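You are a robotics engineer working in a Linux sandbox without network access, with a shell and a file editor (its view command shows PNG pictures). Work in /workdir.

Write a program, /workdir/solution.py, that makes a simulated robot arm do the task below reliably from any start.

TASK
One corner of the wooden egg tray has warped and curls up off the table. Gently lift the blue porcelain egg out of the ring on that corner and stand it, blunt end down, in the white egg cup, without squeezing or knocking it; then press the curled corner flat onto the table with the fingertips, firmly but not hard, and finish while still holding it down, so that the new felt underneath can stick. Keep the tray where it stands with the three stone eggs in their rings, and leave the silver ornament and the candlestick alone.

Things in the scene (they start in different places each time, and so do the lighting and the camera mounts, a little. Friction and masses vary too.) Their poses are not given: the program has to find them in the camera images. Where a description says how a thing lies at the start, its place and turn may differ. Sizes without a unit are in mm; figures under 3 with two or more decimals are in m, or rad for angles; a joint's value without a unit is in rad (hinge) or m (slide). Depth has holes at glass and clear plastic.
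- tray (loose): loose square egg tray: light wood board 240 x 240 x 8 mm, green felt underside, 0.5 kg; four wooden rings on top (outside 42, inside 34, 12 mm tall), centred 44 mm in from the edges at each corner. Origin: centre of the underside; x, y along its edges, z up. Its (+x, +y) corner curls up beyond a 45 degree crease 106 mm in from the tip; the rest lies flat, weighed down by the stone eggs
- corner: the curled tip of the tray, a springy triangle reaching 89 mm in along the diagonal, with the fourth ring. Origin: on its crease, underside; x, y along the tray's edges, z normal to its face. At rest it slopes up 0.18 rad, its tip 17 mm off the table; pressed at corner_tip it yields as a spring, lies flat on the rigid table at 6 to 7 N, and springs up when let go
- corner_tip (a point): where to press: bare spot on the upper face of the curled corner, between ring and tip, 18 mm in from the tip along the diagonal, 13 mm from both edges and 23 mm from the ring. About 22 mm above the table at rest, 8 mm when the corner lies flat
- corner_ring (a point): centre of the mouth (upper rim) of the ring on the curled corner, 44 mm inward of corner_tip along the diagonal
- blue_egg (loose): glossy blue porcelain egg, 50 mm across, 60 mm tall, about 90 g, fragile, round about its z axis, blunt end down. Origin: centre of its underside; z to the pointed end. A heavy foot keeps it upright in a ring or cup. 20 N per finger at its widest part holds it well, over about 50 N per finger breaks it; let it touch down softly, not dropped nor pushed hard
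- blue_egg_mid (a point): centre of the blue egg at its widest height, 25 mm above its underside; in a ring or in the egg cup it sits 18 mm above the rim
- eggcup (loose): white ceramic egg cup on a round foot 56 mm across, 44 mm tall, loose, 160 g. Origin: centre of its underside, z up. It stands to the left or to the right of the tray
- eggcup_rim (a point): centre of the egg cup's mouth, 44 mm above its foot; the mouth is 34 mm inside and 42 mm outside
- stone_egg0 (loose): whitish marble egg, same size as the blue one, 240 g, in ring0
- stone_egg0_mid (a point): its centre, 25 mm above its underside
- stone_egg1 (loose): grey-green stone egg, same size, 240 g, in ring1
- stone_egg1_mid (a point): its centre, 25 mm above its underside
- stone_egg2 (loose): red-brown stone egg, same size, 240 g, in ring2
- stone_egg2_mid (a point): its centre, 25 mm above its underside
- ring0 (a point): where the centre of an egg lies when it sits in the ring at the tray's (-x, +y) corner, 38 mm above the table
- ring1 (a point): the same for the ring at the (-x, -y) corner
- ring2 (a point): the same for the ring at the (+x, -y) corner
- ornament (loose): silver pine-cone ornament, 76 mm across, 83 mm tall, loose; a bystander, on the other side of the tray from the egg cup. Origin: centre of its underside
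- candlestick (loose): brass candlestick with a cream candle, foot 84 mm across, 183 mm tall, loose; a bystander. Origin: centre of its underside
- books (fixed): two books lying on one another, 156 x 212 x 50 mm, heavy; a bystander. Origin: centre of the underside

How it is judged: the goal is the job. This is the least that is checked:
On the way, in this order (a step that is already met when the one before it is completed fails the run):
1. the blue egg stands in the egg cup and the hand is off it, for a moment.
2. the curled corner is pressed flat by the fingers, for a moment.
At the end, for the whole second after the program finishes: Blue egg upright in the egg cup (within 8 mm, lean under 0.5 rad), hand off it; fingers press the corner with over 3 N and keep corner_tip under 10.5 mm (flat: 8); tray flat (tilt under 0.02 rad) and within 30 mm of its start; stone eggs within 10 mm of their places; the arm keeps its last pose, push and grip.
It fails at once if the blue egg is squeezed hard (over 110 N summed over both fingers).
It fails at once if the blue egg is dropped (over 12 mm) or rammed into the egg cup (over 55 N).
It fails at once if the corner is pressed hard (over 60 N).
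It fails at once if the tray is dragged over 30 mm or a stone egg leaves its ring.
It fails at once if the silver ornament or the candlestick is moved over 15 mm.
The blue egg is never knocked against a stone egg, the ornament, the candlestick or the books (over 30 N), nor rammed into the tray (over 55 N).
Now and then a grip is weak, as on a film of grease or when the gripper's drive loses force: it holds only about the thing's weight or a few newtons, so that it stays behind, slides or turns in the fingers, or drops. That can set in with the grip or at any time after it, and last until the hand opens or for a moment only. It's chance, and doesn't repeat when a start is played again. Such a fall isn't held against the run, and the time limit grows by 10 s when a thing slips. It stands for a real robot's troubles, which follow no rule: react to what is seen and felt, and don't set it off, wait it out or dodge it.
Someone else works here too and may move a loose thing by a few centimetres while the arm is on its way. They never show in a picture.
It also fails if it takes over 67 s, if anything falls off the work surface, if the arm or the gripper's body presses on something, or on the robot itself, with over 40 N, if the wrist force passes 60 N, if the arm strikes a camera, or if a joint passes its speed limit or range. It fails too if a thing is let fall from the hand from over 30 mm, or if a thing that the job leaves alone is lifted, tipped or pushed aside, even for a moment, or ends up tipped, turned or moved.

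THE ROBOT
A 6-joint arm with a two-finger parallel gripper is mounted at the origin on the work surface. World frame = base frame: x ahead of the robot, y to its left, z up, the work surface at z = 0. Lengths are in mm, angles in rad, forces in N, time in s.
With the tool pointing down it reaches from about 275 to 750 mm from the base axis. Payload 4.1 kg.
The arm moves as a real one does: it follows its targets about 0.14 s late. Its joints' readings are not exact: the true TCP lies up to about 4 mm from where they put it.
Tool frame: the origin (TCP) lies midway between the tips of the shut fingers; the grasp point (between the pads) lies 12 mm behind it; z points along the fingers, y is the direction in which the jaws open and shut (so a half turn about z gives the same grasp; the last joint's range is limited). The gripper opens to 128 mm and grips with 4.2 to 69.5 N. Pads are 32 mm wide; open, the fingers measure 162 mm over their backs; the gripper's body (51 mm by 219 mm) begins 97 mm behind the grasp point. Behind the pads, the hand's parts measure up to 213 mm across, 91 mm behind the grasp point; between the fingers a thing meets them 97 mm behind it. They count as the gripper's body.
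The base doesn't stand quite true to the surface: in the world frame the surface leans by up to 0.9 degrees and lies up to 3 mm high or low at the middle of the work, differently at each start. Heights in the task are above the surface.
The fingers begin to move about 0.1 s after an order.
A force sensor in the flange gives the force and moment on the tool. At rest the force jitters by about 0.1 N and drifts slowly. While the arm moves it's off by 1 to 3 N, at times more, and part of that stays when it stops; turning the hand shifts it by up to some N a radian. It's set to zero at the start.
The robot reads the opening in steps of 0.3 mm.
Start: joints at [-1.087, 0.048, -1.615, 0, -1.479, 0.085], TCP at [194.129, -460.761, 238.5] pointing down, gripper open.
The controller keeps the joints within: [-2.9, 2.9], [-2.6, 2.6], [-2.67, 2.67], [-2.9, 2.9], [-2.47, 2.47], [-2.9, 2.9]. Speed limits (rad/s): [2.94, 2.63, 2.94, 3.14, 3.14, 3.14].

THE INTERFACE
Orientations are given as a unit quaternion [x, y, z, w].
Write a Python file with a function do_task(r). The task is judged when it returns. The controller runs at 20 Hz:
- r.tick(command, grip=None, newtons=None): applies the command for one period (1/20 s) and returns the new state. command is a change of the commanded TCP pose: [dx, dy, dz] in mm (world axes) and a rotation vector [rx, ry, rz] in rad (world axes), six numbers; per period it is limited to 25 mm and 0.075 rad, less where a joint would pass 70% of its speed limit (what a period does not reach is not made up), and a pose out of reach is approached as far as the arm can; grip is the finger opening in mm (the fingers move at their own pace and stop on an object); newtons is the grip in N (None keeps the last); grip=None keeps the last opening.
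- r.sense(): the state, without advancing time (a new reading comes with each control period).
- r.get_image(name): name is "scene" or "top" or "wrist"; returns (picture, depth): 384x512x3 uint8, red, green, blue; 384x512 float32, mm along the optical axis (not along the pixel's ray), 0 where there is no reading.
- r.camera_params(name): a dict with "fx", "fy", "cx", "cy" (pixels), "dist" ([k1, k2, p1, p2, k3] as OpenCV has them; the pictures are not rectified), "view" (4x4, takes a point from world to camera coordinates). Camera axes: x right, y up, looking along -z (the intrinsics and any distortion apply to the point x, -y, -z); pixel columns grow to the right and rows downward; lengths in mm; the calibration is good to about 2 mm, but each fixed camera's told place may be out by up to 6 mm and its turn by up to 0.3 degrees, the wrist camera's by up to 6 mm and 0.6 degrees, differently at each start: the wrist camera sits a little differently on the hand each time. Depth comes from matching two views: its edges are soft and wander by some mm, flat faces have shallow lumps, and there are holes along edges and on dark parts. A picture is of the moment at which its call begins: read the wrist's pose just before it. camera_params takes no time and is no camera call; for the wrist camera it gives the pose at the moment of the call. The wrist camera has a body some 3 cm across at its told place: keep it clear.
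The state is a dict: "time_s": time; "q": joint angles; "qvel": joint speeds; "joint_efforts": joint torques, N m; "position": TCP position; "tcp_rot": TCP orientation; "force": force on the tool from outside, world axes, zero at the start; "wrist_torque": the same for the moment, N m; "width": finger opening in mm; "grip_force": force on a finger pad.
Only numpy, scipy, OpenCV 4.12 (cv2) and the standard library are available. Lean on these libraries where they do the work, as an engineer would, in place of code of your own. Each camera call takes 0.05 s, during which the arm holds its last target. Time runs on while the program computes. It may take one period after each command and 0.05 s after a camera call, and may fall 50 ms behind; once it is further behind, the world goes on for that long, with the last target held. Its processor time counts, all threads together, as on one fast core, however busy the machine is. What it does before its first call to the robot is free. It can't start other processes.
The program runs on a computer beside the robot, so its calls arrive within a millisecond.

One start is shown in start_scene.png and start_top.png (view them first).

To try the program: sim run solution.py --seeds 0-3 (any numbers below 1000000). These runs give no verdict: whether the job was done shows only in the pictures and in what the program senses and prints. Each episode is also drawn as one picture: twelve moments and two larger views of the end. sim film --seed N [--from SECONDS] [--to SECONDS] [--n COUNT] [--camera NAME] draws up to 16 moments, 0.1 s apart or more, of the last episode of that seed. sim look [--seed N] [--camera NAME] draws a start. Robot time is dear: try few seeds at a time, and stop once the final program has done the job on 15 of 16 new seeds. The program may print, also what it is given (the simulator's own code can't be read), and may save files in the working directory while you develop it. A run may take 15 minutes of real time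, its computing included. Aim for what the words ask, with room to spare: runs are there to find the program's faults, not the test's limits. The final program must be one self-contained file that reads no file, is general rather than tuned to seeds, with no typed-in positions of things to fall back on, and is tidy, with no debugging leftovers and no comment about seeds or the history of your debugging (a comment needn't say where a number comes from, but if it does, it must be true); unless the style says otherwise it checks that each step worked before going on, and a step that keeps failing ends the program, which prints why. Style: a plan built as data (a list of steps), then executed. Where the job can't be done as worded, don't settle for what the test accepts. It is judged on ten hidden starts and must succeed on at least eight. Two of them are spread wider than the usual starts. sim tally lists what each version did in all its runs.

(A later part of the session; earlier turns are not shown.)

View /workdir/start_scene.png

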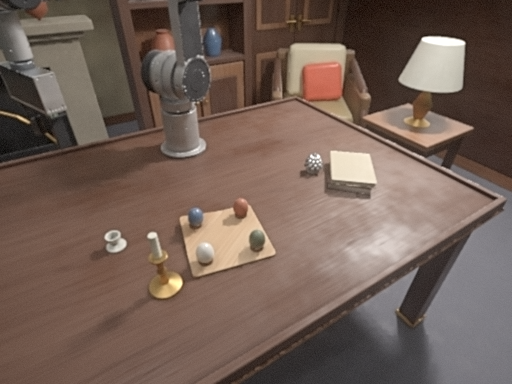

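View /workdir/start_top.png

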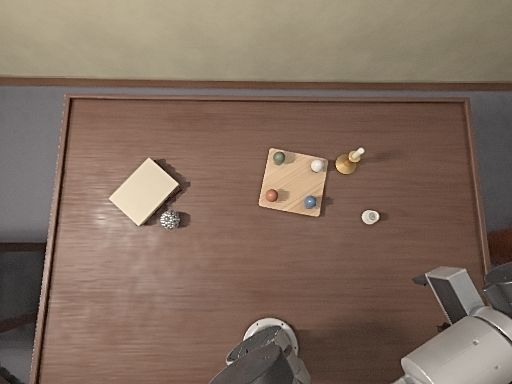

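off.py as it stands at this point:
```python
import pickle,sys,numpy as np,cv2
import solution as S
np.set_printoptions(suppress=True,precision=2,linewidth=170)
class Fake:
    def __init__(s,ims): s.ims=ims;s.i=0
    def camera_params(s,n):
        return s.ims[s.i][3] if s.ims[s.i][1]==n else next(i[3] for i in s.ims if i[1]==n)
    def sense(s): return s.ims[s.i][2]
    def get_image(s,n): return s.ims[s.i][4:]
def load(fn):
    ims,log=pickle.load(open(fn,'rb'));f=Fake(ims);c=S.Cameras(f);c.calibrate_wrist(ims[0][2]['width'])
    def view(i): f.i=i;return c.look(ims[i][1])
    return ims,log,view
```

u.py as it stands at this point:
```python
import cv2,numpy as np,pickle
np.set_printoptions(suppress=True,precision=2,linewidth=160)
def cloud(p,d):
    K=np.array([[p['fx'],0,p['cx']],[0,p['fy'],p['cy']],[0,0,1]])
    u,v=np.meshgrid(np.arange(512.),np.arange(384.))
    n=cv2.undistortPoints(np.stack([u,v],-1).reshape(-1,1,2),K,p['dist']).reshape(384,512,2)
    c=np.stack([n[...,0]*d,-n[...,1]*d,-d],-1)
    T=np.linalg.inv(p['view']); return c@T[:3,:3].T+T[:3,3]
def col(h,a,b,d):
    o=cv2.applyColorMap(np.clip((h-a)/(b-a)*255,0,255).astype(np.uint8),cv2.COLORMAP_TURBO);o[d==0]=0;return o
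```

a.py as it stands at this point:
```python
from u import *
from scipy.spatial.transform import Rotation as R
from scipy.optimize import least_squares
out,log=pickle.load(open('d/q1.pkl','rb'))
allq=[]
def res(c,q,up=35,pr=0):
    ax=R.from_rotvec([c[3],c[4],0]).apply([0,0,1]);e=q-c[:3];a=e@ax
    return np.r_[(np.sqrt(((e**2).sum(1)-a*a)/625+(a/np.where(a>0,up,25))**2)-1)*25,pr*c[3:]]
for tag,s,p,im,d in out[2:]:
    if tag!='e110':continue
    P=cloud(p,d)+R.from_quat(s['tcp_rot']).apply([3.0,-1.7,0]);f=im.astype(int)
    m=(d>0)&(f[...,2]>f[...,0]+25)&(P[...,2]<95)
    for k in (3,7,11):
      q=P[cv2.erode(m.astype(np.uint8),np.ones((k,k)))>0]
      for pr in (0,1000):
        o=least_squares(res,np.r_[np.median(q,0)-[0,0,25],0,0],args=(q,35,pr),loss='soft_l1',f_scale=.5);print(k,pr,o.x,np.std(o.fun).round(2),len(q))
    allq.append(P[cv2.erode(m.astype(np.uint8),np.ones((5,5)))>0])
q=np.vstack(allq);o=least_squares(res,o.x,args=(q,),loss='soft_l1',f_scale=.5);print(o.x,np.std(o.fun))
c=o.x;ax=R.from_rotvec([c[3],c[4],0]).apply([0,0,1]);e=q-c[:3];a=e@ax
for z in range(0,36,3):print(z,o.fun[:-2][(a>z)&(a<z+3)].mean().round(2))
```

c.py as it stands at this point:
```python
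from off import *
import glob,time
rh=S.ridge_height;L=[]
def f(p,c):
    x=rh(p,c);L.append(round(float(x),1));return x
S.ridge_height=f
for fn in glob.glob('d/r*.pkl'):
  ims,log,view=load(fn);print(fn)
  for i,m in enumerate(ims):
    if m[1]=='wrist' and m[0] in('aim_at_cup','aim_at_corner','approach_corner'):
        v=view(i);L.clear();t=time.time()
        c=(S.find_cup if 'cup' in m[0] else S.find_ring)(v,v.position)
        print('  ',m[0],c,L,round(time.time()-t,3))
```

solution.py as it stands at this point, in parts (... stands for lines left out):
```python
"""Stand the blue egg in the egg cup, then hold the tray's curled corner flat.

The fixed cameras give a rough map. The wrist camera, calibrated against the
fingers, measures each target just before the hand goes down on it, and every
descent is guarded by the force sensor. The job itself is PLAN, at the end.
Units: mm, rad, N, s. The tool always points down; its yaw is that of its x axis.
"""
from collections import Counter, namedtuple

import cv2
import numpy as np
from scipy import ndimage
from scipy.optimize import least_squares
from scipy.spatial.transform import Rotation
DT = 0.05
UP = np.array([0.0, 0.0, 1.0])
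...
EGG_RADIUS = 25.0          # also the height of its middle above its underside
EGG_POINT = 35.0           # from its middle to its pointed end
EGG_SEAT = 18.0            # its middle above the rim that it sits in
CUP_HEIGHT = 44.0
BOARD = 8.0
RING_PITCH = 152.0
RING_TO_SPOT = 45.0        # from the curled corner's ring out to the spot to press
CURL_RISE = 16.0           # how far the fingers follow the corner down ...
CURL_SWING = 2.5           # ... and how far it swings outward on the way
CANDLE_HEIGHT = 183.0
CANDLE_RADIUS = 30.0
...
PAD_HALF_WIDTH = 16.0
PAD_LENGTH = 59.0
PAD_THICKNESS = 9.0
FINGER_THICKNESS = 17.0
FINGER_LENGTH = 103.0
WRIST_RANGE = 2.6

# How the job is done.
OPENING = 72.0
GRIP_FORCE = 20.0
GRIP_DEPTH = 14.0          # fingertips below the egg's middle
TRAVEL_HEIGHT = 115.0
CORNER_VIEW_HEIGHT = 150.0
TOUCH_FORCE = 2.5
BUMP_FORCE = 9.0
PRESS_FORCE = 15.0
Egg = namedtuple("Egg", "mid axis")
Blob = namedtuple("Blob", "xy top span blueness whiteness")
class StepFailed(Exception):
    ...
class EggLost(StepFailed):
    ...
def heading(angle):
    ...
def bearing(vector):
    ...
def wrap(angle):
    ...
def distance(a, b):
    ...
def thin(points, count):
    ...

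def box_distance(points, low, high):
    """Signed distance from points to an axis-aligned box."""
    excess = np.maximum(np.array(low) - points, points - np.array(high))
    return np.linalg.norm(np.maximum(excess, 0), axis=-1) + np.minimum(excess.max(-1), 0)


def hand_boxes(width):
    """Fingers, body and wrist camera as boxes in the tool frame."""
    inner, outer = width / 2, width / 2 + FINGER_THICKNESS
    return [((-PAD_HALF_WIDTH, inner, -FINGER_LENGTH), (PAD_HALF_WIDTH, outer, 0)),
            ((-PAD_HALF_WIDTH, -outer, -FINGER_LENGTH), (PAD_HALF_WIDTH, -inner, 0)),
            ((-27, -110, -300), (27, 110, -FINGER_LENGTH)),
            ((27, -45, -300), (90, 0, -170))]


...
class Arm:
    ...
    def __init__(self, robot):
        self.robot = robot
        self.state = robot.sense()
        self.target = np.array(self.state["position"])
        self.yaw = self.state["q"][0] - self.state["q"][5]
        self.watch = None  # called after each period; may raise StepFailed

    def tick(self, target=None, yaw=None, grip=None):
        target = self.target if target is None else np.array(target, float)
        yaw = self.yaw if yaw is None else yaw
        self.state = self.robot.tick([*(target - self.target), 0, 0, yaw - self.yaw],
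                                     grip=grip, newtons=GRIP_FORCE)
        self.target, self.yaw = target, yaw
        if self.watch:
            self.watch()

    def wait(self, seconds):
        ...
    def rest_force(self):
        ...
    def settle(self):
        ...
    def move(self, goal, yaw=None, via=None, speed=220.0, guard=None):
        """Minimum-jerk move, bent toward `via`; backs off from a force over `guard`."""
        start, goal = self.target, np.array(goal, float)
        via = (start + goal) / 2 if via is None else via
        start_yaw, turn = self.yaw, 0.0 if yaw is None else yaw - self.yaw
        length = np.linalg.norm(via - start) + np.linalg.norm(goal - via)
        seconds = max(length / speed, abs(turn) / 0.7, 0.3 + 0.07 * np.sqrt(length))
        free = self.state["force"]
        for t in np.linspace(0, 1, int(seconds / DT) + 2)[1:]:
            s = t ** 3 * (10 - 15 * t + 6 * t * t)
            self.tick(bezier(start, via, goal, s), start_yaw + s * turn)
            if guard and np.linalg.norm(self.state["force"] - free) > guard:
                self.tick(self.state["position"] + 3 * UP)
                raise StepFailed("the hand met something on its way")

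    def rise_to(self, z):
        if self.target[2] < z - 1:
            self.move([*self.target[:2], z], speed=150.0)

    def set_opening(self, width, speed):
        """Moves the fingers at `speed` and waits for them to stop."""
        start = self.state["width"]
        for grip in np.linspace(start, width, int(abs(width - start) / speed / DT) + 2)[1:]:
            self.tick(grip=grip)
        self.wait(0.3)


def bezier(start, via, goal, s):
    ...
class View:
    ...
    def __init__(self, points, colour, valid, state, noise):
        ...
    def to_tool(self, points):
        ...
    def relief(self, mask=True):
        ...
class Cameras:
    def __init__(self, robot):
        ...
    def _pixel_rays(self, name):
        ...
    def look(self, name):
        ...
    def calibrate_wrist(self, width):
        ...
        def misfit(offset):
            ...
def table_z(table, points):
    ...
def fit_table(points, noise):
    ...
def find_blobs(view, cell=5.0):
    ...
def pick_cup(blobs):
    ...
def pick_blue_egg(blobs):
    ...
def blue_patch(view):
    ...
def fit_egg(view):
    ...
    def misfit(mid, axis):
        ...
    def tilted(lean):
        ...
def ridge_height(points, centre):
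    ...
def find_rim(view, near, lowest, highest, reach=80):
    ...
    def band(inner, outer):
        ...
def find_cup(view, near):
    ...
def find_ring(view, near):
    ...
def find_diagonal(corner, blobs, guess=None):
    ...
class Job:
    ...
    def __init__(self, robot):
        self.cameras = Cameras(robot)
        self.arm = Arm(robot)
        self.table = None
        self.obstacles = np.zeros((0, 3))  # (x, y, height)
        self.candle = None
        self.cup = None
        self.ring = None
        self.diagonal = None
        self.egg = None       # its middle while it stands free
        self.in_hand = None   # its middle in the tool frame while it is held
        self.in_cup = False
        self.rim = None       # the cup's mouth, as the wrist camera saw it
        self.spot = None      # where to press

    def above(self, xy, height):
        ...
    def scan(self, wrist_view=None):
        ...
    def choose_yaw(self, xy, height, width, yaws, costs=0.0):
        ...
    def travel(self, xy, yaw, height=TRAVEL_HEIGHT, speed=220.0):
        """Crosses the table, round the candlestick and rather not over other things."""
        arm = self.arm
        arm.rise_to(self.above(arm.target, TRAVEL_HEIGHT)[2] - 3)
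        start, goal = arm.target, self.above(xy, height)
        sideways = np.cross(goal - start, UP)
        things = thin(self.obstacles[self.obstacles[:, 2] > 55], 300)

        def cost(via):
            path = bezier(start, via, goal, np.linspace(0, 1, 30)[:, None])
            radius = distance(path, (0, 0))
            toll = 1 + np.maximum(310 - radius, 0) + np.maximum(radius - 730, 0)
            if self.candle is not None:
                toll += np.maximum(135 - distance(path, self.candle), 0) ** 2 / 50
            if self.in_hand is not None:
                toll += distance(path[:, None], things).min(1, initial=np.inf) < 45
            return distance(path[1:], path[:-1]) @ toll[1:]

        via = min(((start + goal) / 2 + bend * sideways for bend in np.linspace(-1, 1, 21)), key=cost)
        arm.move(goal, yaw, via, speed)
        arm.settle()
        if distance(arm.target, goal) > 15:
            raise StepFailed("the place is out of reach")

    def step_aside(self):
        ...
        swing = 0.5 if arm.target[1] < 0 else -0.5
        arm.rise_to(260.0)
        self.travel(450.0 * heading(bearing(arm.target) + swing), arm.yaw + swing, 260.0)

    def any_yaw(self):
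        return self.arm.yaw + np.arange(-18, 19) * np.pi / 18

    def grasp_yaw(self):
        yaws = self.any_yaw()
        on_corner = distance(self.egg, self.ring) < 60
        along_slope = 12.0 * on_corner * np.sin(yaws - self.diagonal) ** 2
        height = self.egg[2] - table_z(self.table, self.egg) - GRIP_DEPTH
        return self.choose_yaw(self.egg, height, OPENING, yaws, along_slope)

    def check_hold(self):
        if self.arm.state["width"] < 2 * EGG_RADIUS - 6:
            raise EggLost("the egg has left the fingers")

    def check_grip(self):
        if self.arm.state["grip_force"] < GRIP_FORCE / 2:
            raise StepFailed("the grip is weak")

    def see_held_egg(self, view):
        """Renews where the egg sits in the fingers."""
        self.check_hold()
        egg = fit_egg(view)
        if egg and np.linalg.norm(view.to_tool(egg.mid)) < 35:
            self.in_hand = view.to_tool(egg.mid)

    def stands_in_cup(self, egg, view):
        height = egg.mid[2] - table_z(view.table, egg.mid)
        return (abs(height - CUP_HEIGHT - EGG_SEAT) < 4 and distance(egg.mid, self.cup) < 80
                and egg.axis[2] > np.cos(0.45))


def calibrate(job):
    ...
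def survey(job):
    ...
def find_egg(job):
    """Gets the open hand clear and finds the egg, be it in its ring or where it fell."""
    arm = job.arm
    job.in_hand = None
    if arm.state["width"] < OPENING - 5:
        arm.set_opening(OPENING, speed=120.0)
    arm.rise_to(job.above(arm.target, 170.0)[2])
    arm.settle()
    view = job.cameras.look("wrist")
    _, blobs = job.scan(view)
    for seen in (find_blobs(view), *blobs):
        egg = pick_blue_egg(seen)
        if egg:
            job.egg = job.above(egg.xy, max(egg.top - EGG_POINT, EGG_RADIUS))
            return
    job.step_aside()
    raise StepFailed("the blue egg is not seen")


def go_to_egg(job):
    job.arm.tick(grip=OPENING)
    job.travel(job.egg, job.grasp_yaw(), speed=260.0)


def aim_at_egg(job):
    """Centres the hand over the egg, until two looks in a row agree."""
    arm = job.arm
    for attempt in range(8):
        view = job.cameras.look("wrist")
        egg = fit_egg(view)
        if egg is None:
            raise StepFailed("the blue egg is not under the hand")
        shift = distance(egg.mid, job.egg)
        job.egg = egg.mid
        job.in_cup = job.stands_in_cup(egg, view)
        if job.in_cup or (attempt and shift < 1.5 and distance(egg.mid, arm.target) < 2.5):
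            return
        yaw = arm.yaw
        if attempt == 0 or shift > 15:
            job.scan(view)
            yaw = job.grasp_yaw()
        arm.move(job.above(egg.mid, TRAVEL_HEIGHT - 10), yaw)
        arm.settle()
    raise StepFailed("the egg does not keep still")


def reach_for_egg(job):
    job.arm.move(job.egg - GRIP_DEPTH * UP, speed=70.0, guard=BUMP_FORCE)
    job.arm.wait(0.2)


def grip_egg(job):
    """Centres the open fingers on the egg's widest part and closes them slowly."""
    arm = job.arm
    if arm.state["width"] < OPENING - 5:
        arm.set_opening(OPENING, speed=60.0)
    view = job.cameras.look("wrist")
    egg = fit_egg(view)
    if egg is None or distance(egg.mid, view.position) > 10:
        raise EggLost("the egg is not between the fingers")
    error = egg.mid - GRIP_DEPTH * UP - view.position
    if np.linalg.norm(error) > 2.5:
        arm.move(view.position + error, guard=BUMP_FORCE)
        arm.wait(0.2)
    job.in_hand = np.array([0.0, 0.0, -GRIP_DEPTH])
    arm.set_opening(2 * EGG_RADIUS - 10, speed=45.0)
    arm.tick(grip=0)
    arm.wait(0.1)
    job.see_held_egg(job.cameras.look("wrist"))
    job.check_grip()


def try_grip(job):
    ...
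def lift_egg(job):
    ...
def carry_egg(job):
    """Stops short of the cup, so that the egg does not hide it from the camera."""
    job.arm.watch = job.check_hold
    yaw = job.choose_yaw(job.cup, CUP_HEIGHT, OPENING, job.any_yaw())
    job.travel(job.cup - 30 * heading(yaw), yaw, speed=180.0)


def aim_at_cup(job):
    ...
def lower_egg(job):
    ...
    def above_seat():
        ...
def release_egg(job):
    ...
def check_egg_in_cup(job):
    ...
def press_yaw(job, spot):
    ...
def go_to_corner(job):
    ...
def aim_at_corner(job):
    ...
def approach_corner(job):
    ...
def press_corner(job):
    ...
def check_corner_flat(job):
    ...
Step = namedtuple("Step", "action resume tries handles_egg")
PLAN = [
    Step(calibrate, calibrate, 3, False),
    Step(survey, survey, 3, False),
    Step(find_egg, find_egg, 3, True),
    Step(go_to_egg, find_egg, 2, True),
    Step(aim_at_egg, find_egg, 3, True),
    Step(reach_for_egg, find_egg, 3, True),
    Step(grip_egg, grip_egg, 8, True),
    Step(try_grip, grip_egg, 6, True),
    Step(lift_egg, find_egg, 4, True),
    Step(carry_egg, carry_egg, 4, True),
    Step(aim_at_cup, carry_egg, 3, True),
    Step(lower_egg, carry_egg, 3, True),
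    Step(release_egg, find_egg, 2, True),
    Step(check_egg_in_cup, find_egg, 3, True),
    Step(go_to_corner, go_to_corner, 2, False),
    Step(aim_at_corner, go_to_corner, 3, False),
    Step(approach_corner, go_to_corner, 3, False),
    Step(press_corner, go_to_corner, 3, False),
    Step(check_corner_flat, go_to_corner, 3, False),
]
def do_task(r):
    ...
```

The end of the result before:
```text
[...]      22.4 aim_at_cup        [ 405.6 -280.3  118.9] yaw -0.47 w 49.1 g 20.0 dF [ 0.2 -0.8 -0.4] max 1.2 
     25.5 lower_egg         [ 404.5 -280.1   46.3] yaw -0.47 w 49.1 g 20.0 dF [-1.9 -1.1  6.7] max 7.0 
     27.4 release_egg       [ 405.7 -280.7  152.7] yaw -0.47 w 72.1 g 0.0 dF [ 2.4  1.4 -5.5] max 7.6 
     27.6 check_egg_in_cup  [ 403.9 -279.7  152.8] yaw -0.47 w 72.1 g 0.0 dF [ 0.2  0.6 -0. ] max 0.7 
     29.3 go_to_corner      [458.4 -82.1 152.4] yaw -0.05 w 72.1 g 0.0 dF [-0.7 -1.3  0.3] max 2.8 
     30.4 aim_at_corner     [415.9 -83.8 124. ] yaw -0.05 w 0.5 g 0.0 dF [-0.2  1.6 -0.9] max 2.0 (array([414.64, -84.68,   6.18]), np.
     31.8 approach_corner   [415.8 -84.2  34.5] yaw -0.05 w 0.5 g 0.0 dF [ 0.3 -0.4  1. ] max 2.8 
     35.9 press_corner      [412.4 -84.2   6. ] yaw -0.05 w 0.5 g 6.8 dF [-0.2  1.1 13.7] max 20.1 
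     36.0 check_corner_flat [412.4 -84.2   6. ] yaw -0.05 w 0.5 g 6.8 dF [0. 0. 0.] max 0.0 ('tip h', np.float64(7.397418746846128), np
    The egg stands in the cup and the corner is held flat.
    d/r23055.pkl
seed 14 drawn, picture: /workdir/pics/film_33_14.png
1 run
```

```bash
cd /workdir; cat > show.py <<'E'
from off import *
from u import col
ims,log,view=load(sys.argv[1])
o=[]
for i,m in enumerate(ims):
    if m[0] in sys.argv[2:]:
        v=view(i);print(i,m[0],m[1])
        if m[1]=='wrist':
            e=S.fit_egg(v);print('    ',e, e and e.mid[2]-S.table_z(v.table,e.mid))
            o.append(np.vstack([m[4][...,::-1],col(v.height,-10,110,v.valid)]))
        if m[0]=='find_egg':
            for b in S.find_blobs(v):print('   ',b.xy,np.array(b[1:]))
cv2.imwrite('m.png',np.hstack(o[-3:]))
E
python3 show.py d/r49732.pkl find_egg | head -40; cp m.png m2.png; python3 show.py d/r14021.pkl check_egg_in_cup aim_at_egg grip_egg lower_egg
```

View /workdir/pics/film_32_13.png

View /workdir/pics/film_30_10.png

View /workdir/m.png

```text
3 find_egg wrist
     None None
4 find_egg top
    [450.85 328.83] [77.26 56.89  0.94  0.9 ]
    [ 510.04 -109.76] [78.57 45.32  1.22  0.84]
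    [512.73  36.87] [73.06 42.12  0.57  0.54]
    [670.18 384.09] [ 54.28 201.43   0.85   0.84]
    [ 595.06 -288.45] [39.12 35.74  0.93  0.92]
    [ 654.26 -119.9 ] [72.51 41.33  0.89  0.86]
    [664.68  30.64] [74.   43.62  0.81  0.75]
    [ 713.36 -319.45] [180.92  26.07   0.75   0.62]
5 find_egg scene
    [455.91 320.95] [76.39 45.46  0.99  0.97]
    [ 513.68 -115.08] [76.51 38.2   1.36  0.8 ]
    [516.82  33.04] [68.76 34.15  0.58  0.53]
    [ 587.95 -284.74] [44.01 36.65  0.96  0.95]
    [675.82 378.2 ] [ 53.1  205.36   0.85   0.85]
    [ 662.58 -125.71] [72.06 36.44  0.93  0.9 ]
    [668.53  23.91] [71.44 35.6   0.89  0.8 ]
    [ 714.19 -326.11] [183.55  31.08   0.84   0.64]
16 find_egg wrist
     None None
    [ 569.92 -317.39] [44.78 36.21  0.98  0.95]
17 find_egg top
    [450.06 328.73] [75.51 55.05  0.94  0.9 ]
    [515.59  38.53] [73.9  45.43  0.57  0.54]
    [669.65 384.51] [ 53.98 202.25   0.84   0.83]
    [ 653.97 -119.91] [72.62 41.73  0.88  0.85]
    [666.14  29.16] [73.24 42.84  0.81  0.74]
    [ 706.66 -316.32] [139.63  19.86   0.59   0.5 ]
18 find_egg scene
    [456.67 323.81] [75.58 49.94  0.99  0.97]
    [514.36  30.9 ] [70.63 34.23  0.57  0.52]
    [675.99 377.3 ] [ 52.51 205.2    0.85   0.85]
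    [ 661.63 -125.78] [72.74 38.34  0.93  0.89]
    [669.92  24.63] [70.66 36.93  0.9   0.81]
    [ 715.27 -326.21] [183.5   29.98   0.84   0.62]
19 find_egg wrist
     None None
    [501.63  28.88] [72.53 37.5   0.58  0.55]
1 grip_egg wrist
     Egg(mid=array([423.77, 345.32,  64.31]), axis=array([-0.02, -0.57,  0.82])) 61.30902617277438
5 lower_egg wrist
     Egg(mid=array([423.7 , 345.07, 131.36]), axis=array([-0.03, -0.56,  0.83])) 128.30781051429932
6 lower_egg wrist
     Egg(mid=array([423.67, 345.58,  80.42]), axis=array([-0.03, -0.57,  0.82])) 77.37835102483814
7 lower_egg wrist
     Egg(mid=array([422.53, 346.09,  64.4 ]), axis=array([-0.02, -0.59,  0.81])) 61.31646983790351
8 check_egg_in_cup wrist
     Egg(mid=array([422.75, 346.58,  64.6 ]), axis=array([-0.01, -0.58,  0.82])) 61.52952237111998
12 aim_at_egg wrist
     Egg(mid=array([422.32, 347.03,  64.7 ]), axis=array([ 0.01, -0.59,  0.81])) 61.599072907911605
13 aim_at_egg top
14 aim_at_egg scene
15 aim_at_egg wrist
     Egg(mid=array([422.57, 346.14,  64.62]), axis=array([-0.  , -0.58,  0.82])) 61.55749769066651
16 grip_egg wrist
     Egg(mid=array([422.71, 345.73,  64.74]), axis=array([-0.01, -0.6 ,  0.8 ])) 61.68095082204628
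17 grip_egg wrist
     Egg(mid=array([423.2 , 346.59,  64.4 ]), axis=array([ 0.01, -0.59,  0.81])) 61.37239521142079
21 lower_egg wrist
     Egg(mid=array([422.96, 346.23, 131.7 ]), axis=array([-0.11, -0.57,  0.81])) 128.6241180164577
22 lower_egg wrist
     Egg(mid=array([422.57, 346.41,  80.14]), axis=array([-0.09, -0.58,  0.81])) 77.09424771847726
23 lower_egg wrist
     Egg(mid=array([421.83, 347.45,  65.03]), axis=array([-0.07, -0.6 ,  0.8 ])) 61.98217741274292
24 check_egg_in_cup wrist
     Egg(mid=array([422.39, 347.57,  64.84]), axis=array([-0.1 , -0.61,  0.78])) 61.695795059420114
```

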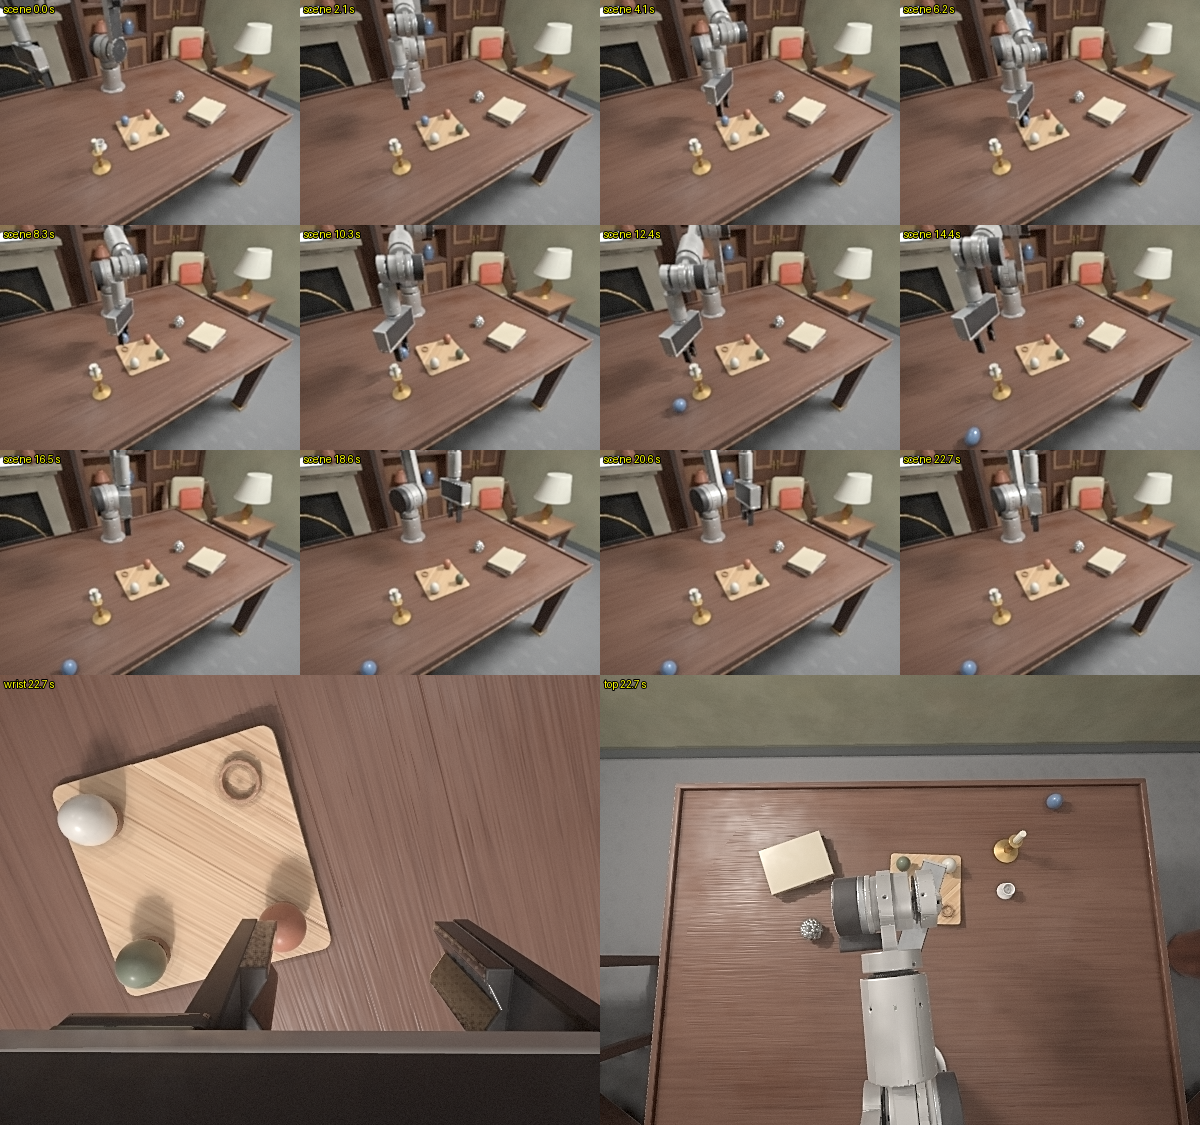

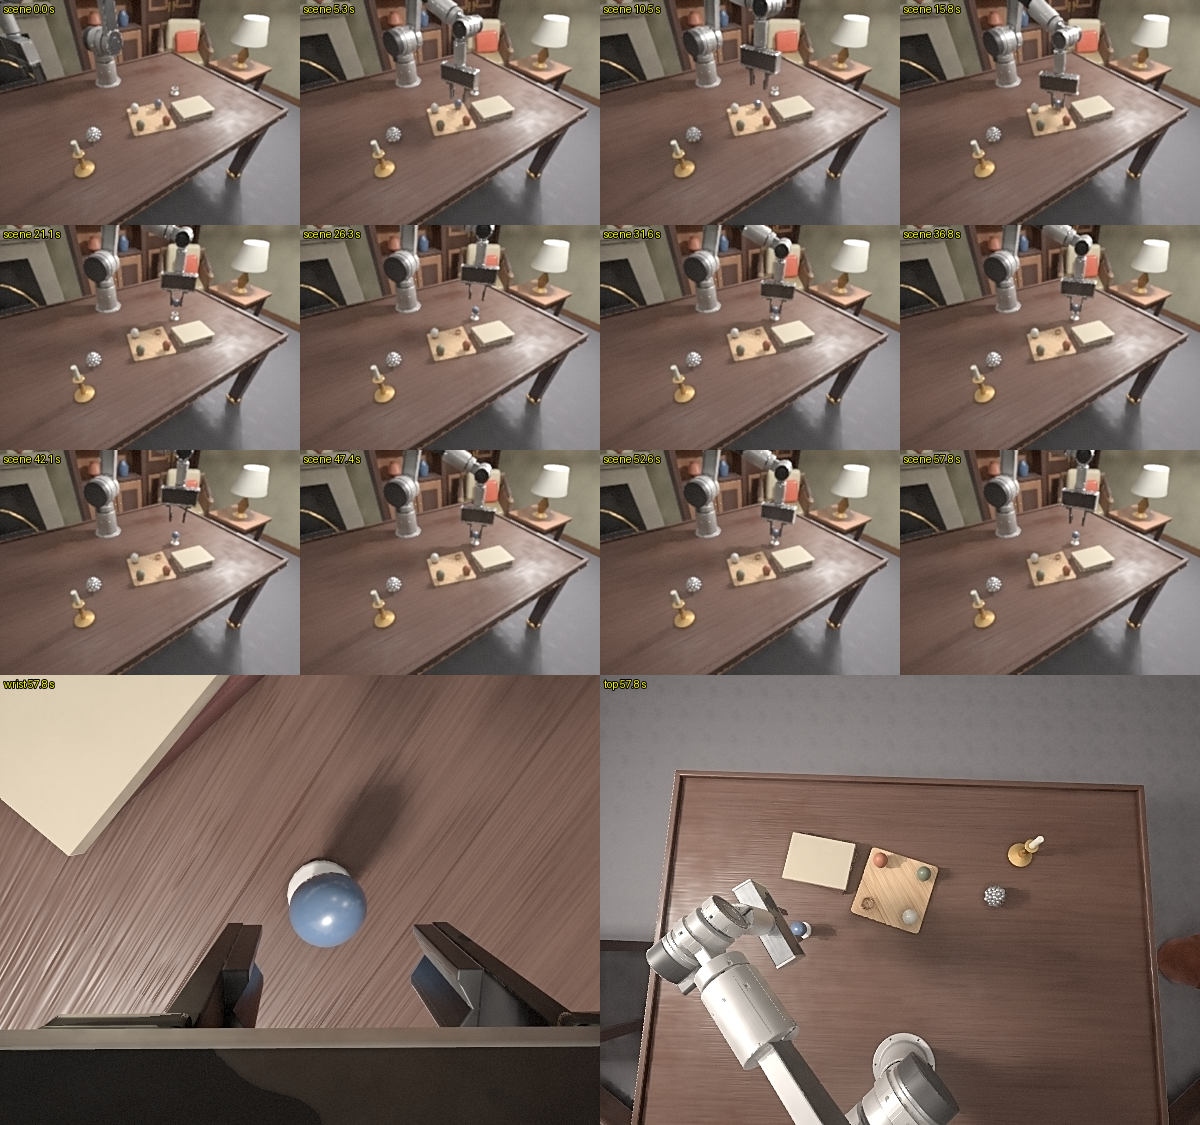

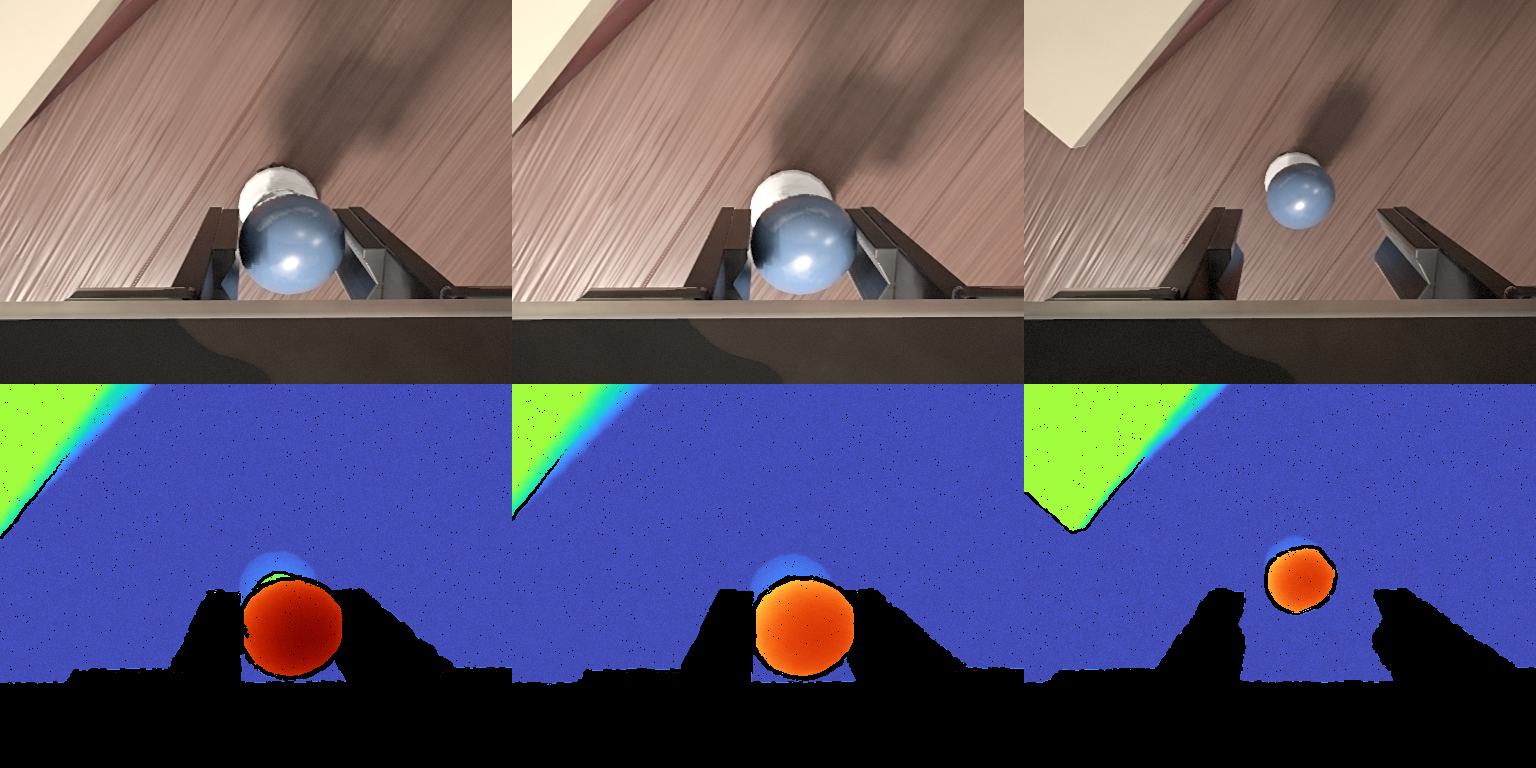

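```bash
cd /workdir; python3 - <<'E'
s=open('solution.py').read()
def rep(a,b):
    global s
    assert s.count(a)==1,a
    s=s.replace(a,b)
def between(a,b,new):
    global s
    i=s.index(a);j=s.index(b,i);s=s[:i]+new+s[j:]
rep('''Units: mm, rad, N, s. The tool always points down; its yaw is that of its x axis.''','''Units: mm, rad, N, s. The tool's yaw is the bearing of its x axis. It points
straight down, except that it pitches about the jaw axis to take a leaning egg.''')
rep('''def hand_boxes(''','''def tool_rotation(yaw, pitch):
    """Pointing down; a positive pitch leans the hand toward its own x axis."""
    return Rotation.from_euler("ZYX", [yaw, pitch, np.pi])


def bezier(start, via, goal, s):
    return (1 - s) ** 2 * start + 2 * s * (1 - s) * via + s * s * goal


def hand_boxes(''')
rep('''        self.wait(0.3)


def bezier(start, via, goal, s):
    return (1 - s) ** 2 * start + 2 * s * (1 - s) * via + s * s * goal
''','''        self.wait(0.3)
''')
between('        self.watch = None  #','        if self.watch:','''        self.pitch = 0.0
        self.watch = None  # called after each period; may raise StepFailed

    def tick(self, target=None, yaw=None, pitch=None, grip=None):
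        target = self.target if target is None else np.array(target, float)
        yaw = self.yaw if yaw is None else yaw
        pitch = self.pitch if pitch is None else pitch
        turn = tool_rotation(yaw, pitch) * tool_rotation(self.yaw, self.pitch).inv()
        self.state = self.robot.tick([*(target - self.target), *turn.as_rotvec()],
                                     grip=grip, newtons=GRIP_FORCE)
        self.target, self.yaw, self.pitch = target, yaw, pitch
''')
between('    def move(','            if guard and','''    def move(self, goal, yaw=None, pitch=None, via=None, speed=220.0, guard=None):
        """Minimum-jerk move, bent toward `via`; backs off from a force over `guard`."""
        start, goal = self.target, np.array(goal, float)
        via = (start + goal) / 2 if via is None else via
        angles = np.array([self.yaw, self.pitch])
        turn = [self.yaw if yaw is None else yaw, self.pitch if pitch is None else pitch] - angles
        length = np.linalg.norm(via - start) + np.linalg.norm(goal - via)
        seconds = max(length / speed, *(abs(turn) / (0.7, 0.4)), 0.3 + 0.07 * np.sqrt(length))
        free = self.state["force"]
        for t in np.linspace(0, 1, int(seconds / DT) + 2)[1:]:
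            s = t ** 3 * (10 - 15 * t + 6 * t * t)
            self.tick(bezier(start, via, goal, s), *(angles + s * turn))
''')
rep('self.move([*self.target[:2], z], speed=150.0)','self.move([*self.target[:2], z], pitch=0.0, speed=150.0)')
rep('arm.move(goal, yaw, via, speed)','arm.move(goal, yaw, via=via, speed=speed)')
rep('''        self.egg = None       # its middle while it stands free''','''        self.egg = None       # where it was last seen standing free''')
between('    def grasp_yaw','    def check_hold','''    def grasp_yaw(self):
        """A yaw with the jaws across the egg's lean, or else across the corner's slope."""
        mid, axis = self.egg
        yaws = self.any_yaw()
        if axis[2] < 1:
            costs = 60.0 * np.sin(yaws - bearing(axis)) ** 2
        else:
            costs = 12.0 * np.sin(yaws - self.diagonal) ** 2 * (distance(mid, self.ring) < 60)
        height = mid[2] - table_z(self.table, mid) - GRIP_DEPTH
        return self.choose_yaw(mid, height, OPENING, yaws, costs)

    def grasp_pitch(self):
        """Lines the hand up with a leaning egg, as far as there is room."""
        mid, axis = self.egg
        toward_candle = (self.candle is not None and distance(self.candle, mid) < 240
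                         and (self.candle - mid[:2]) @ axis[:2] > 0)
        limit = 0.2 if toward_candle else 0.55
        return np.clip(np.arctan2(axis[:2] @ heading(self.arm.yaw), axis[2]), -limit, limit)

''')
rep('job.egg = job.above(egg.xy, max(egg.top - EGG_POINT, EGG_RADIUS))','job.egg = Egg(job.above(egg.xy, max(egg.top - EGG_POINT, EGG_RADIUS)), UP)')
rep('job.travel(job.egg, job','job.travel(job.egg.mid, job')
rep('''distance(egg.mid, job.egg)
        job.egg = egg.mid''','''distance(egg.mid, job.egg.mid)
        job.egg = egg''')
rep('''        yaw = arm.yaw
        if attempt == 0 or shift > 15:
            job.scan(view)
            yaw = job.grasp_yaw()
        arm.move(job.above(egg.mid, TRAVEL_HEIGHT - 10), yaw)
''','''        if attempt == 0 or shift > 15:
            job.scan(view)
        arm.move(job.above(egg.mid, TRAVEL_HEIGHT - 10), job.grasp_yaw())
''')
between('def reach_for_egg','def grip_egg','''def reach_for_egg(job):
    arm, pitch = job.arm, job.grasp_pitch()
    tips = job.egg.mid + tool_rotation(arm.yaw, pitch).apply([0, 0, GRIP_DEPTH])
    arm.move(tips, pitch=pitch, speed=70.0, guard=BUMP_FORCE)
    arm.wait(0.2)


''')
rep('''    if egg is None or distance(egg.mid, view.position) > 10:''','''    if egg is None or distance(view.to_tool(egg.mid), (0, 0)) > 10:''')
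rep('error = egg.mid - GRIP_DEPTH * UP - view.position','error = egg.mid + view.rotation @ (0, 0, GRIP_DEPTH) - view.position')
rep('''    arm.set_opening(2 * EGG_RADIUS - 10, speed=45.0)
    arm.tick(grip=0)
    arm.wait(0.1)
''','''    arm.set_opening(CLOSED_ON_EGG, speed=45.0)
    arm.wait(0.1)
''')
rep('''GRIP_FORCE = 20.0''','''CLOSED_ON_EGG = 41.0       # no further, so that the fingers cannot flick a sliding egg away
GRIP_FORCE = 20.0''')
rep('''< 2 * EGG_RADIUS - 6:''','''< CLOSED_ON_EGG + 3:''')
rep('job.cup - 30 * heading','job.cup - 20 * heading')
rep('np.cos(0.45))','np.cos(0.38))')
open('solution.py','w').write(s)
E
cat > c.py <<'E'
from off import *
import glob
ls=S.least_squares;L=[]
def f(*a,**k):
    o=ls(*a,**k);L.append(o);return o
S.least_squares=f
for fn in glob.glob('d/r*.pkl'):
  ims,log,view=load(fn);print(fn)
  for i,m in enumerate(ims):
    if m[1]=='wrist' and m[0] in('aim_at_egg','check_egg_in_cup','grip_egg'):
        v=view(i);L.clear();e=S.fit_egg(v)
        if e:print('  ',m[0],'ratio %.2f'%(L[1].cost/L[0].cost),'axis(tool)',S.Rotation.from_rotvec([*L[1].x[3:],0]).apply(S.UP)@v.rotation)
E
python3 c.py
```

```text
d/r14021.pkl
   grip_egg ratio 0.25 axis(tool) [ 0.41  0.4  -0.82]
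   check_egg_in_cup ratio 0.29 axis(tool) [ 0.42  0.4  -0.82]
   aim_at_egg ratio 0.25 axis(tool) [ 0.08  0.59 -0.8 ]
   aim_at_egg ratio 0.27 axis(tool) [ 0.42  0.39 -0.82]
   grip_egg ratio 0.24 axis(tool) [ 0.43  0.42 -0.8 ]
   grip_egg ratio 0.27 axis(tool) [ 0.44  0.39 -0.81]
   check_egg_in_cup ratio 0.25 axis(tool) [ 0.46  0.42 -0.78]
d/r49732.pkl
   aim_at_egg ratio 0.98 axis(tool) [ 0.08  0.01 -1.  ]
   aim_at_egg ratio 0.99 axis(tool) [ 0.05  0.02 -1.  ]
   grip_egg ratio 0.94 axis(tool) [ 0.06 -0.06 -1.  ]
   grip_egg ratio 0.96 axis(tool) [ 0.04 -0.06 -1.  ]
d/r23055.pkl
   aim_at_egg ratio 0.94 axis(tool) [ 0.06 -0.04 -1.  ]
   aim_at_egg ratio 0.97 axis(tool) [ 0.05 -0.04 -1.  ]
   grip_egg ratio 0.99 axis(tool) [ 0.03  0.   -1.  ]
   grip_egg ratio 0.95 axis(tool) [ 0.04 -0.09 -1.  ]
   check_egg_in_cup ratio 0.92 axis(tool) [ 0.01 -0.12 -0.99]
d/r31527.pkl
   grip_egg ratio 0.94 axis(tool) [ 0.07 -0.02 -1.  ]
   aim_at_egg ratio 0.95 axis(tool) [ 0.03 -0.08 -1.  ]
   aim_at_egg ratio 0.95 axis(tool) [ 0.07 -0.01 -1.  ]
   grip_egg ratio 0.94 axis(tool) [ 0.06 -0.04 -1.  ]
   grip_egg ratio 0.92 axis(tool) [ 0.05 -0.07 -1.  ]
   check_egg_in_cup ratio 0.86 axis(tool) [ 0.1  -0.08 -0.99]
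```

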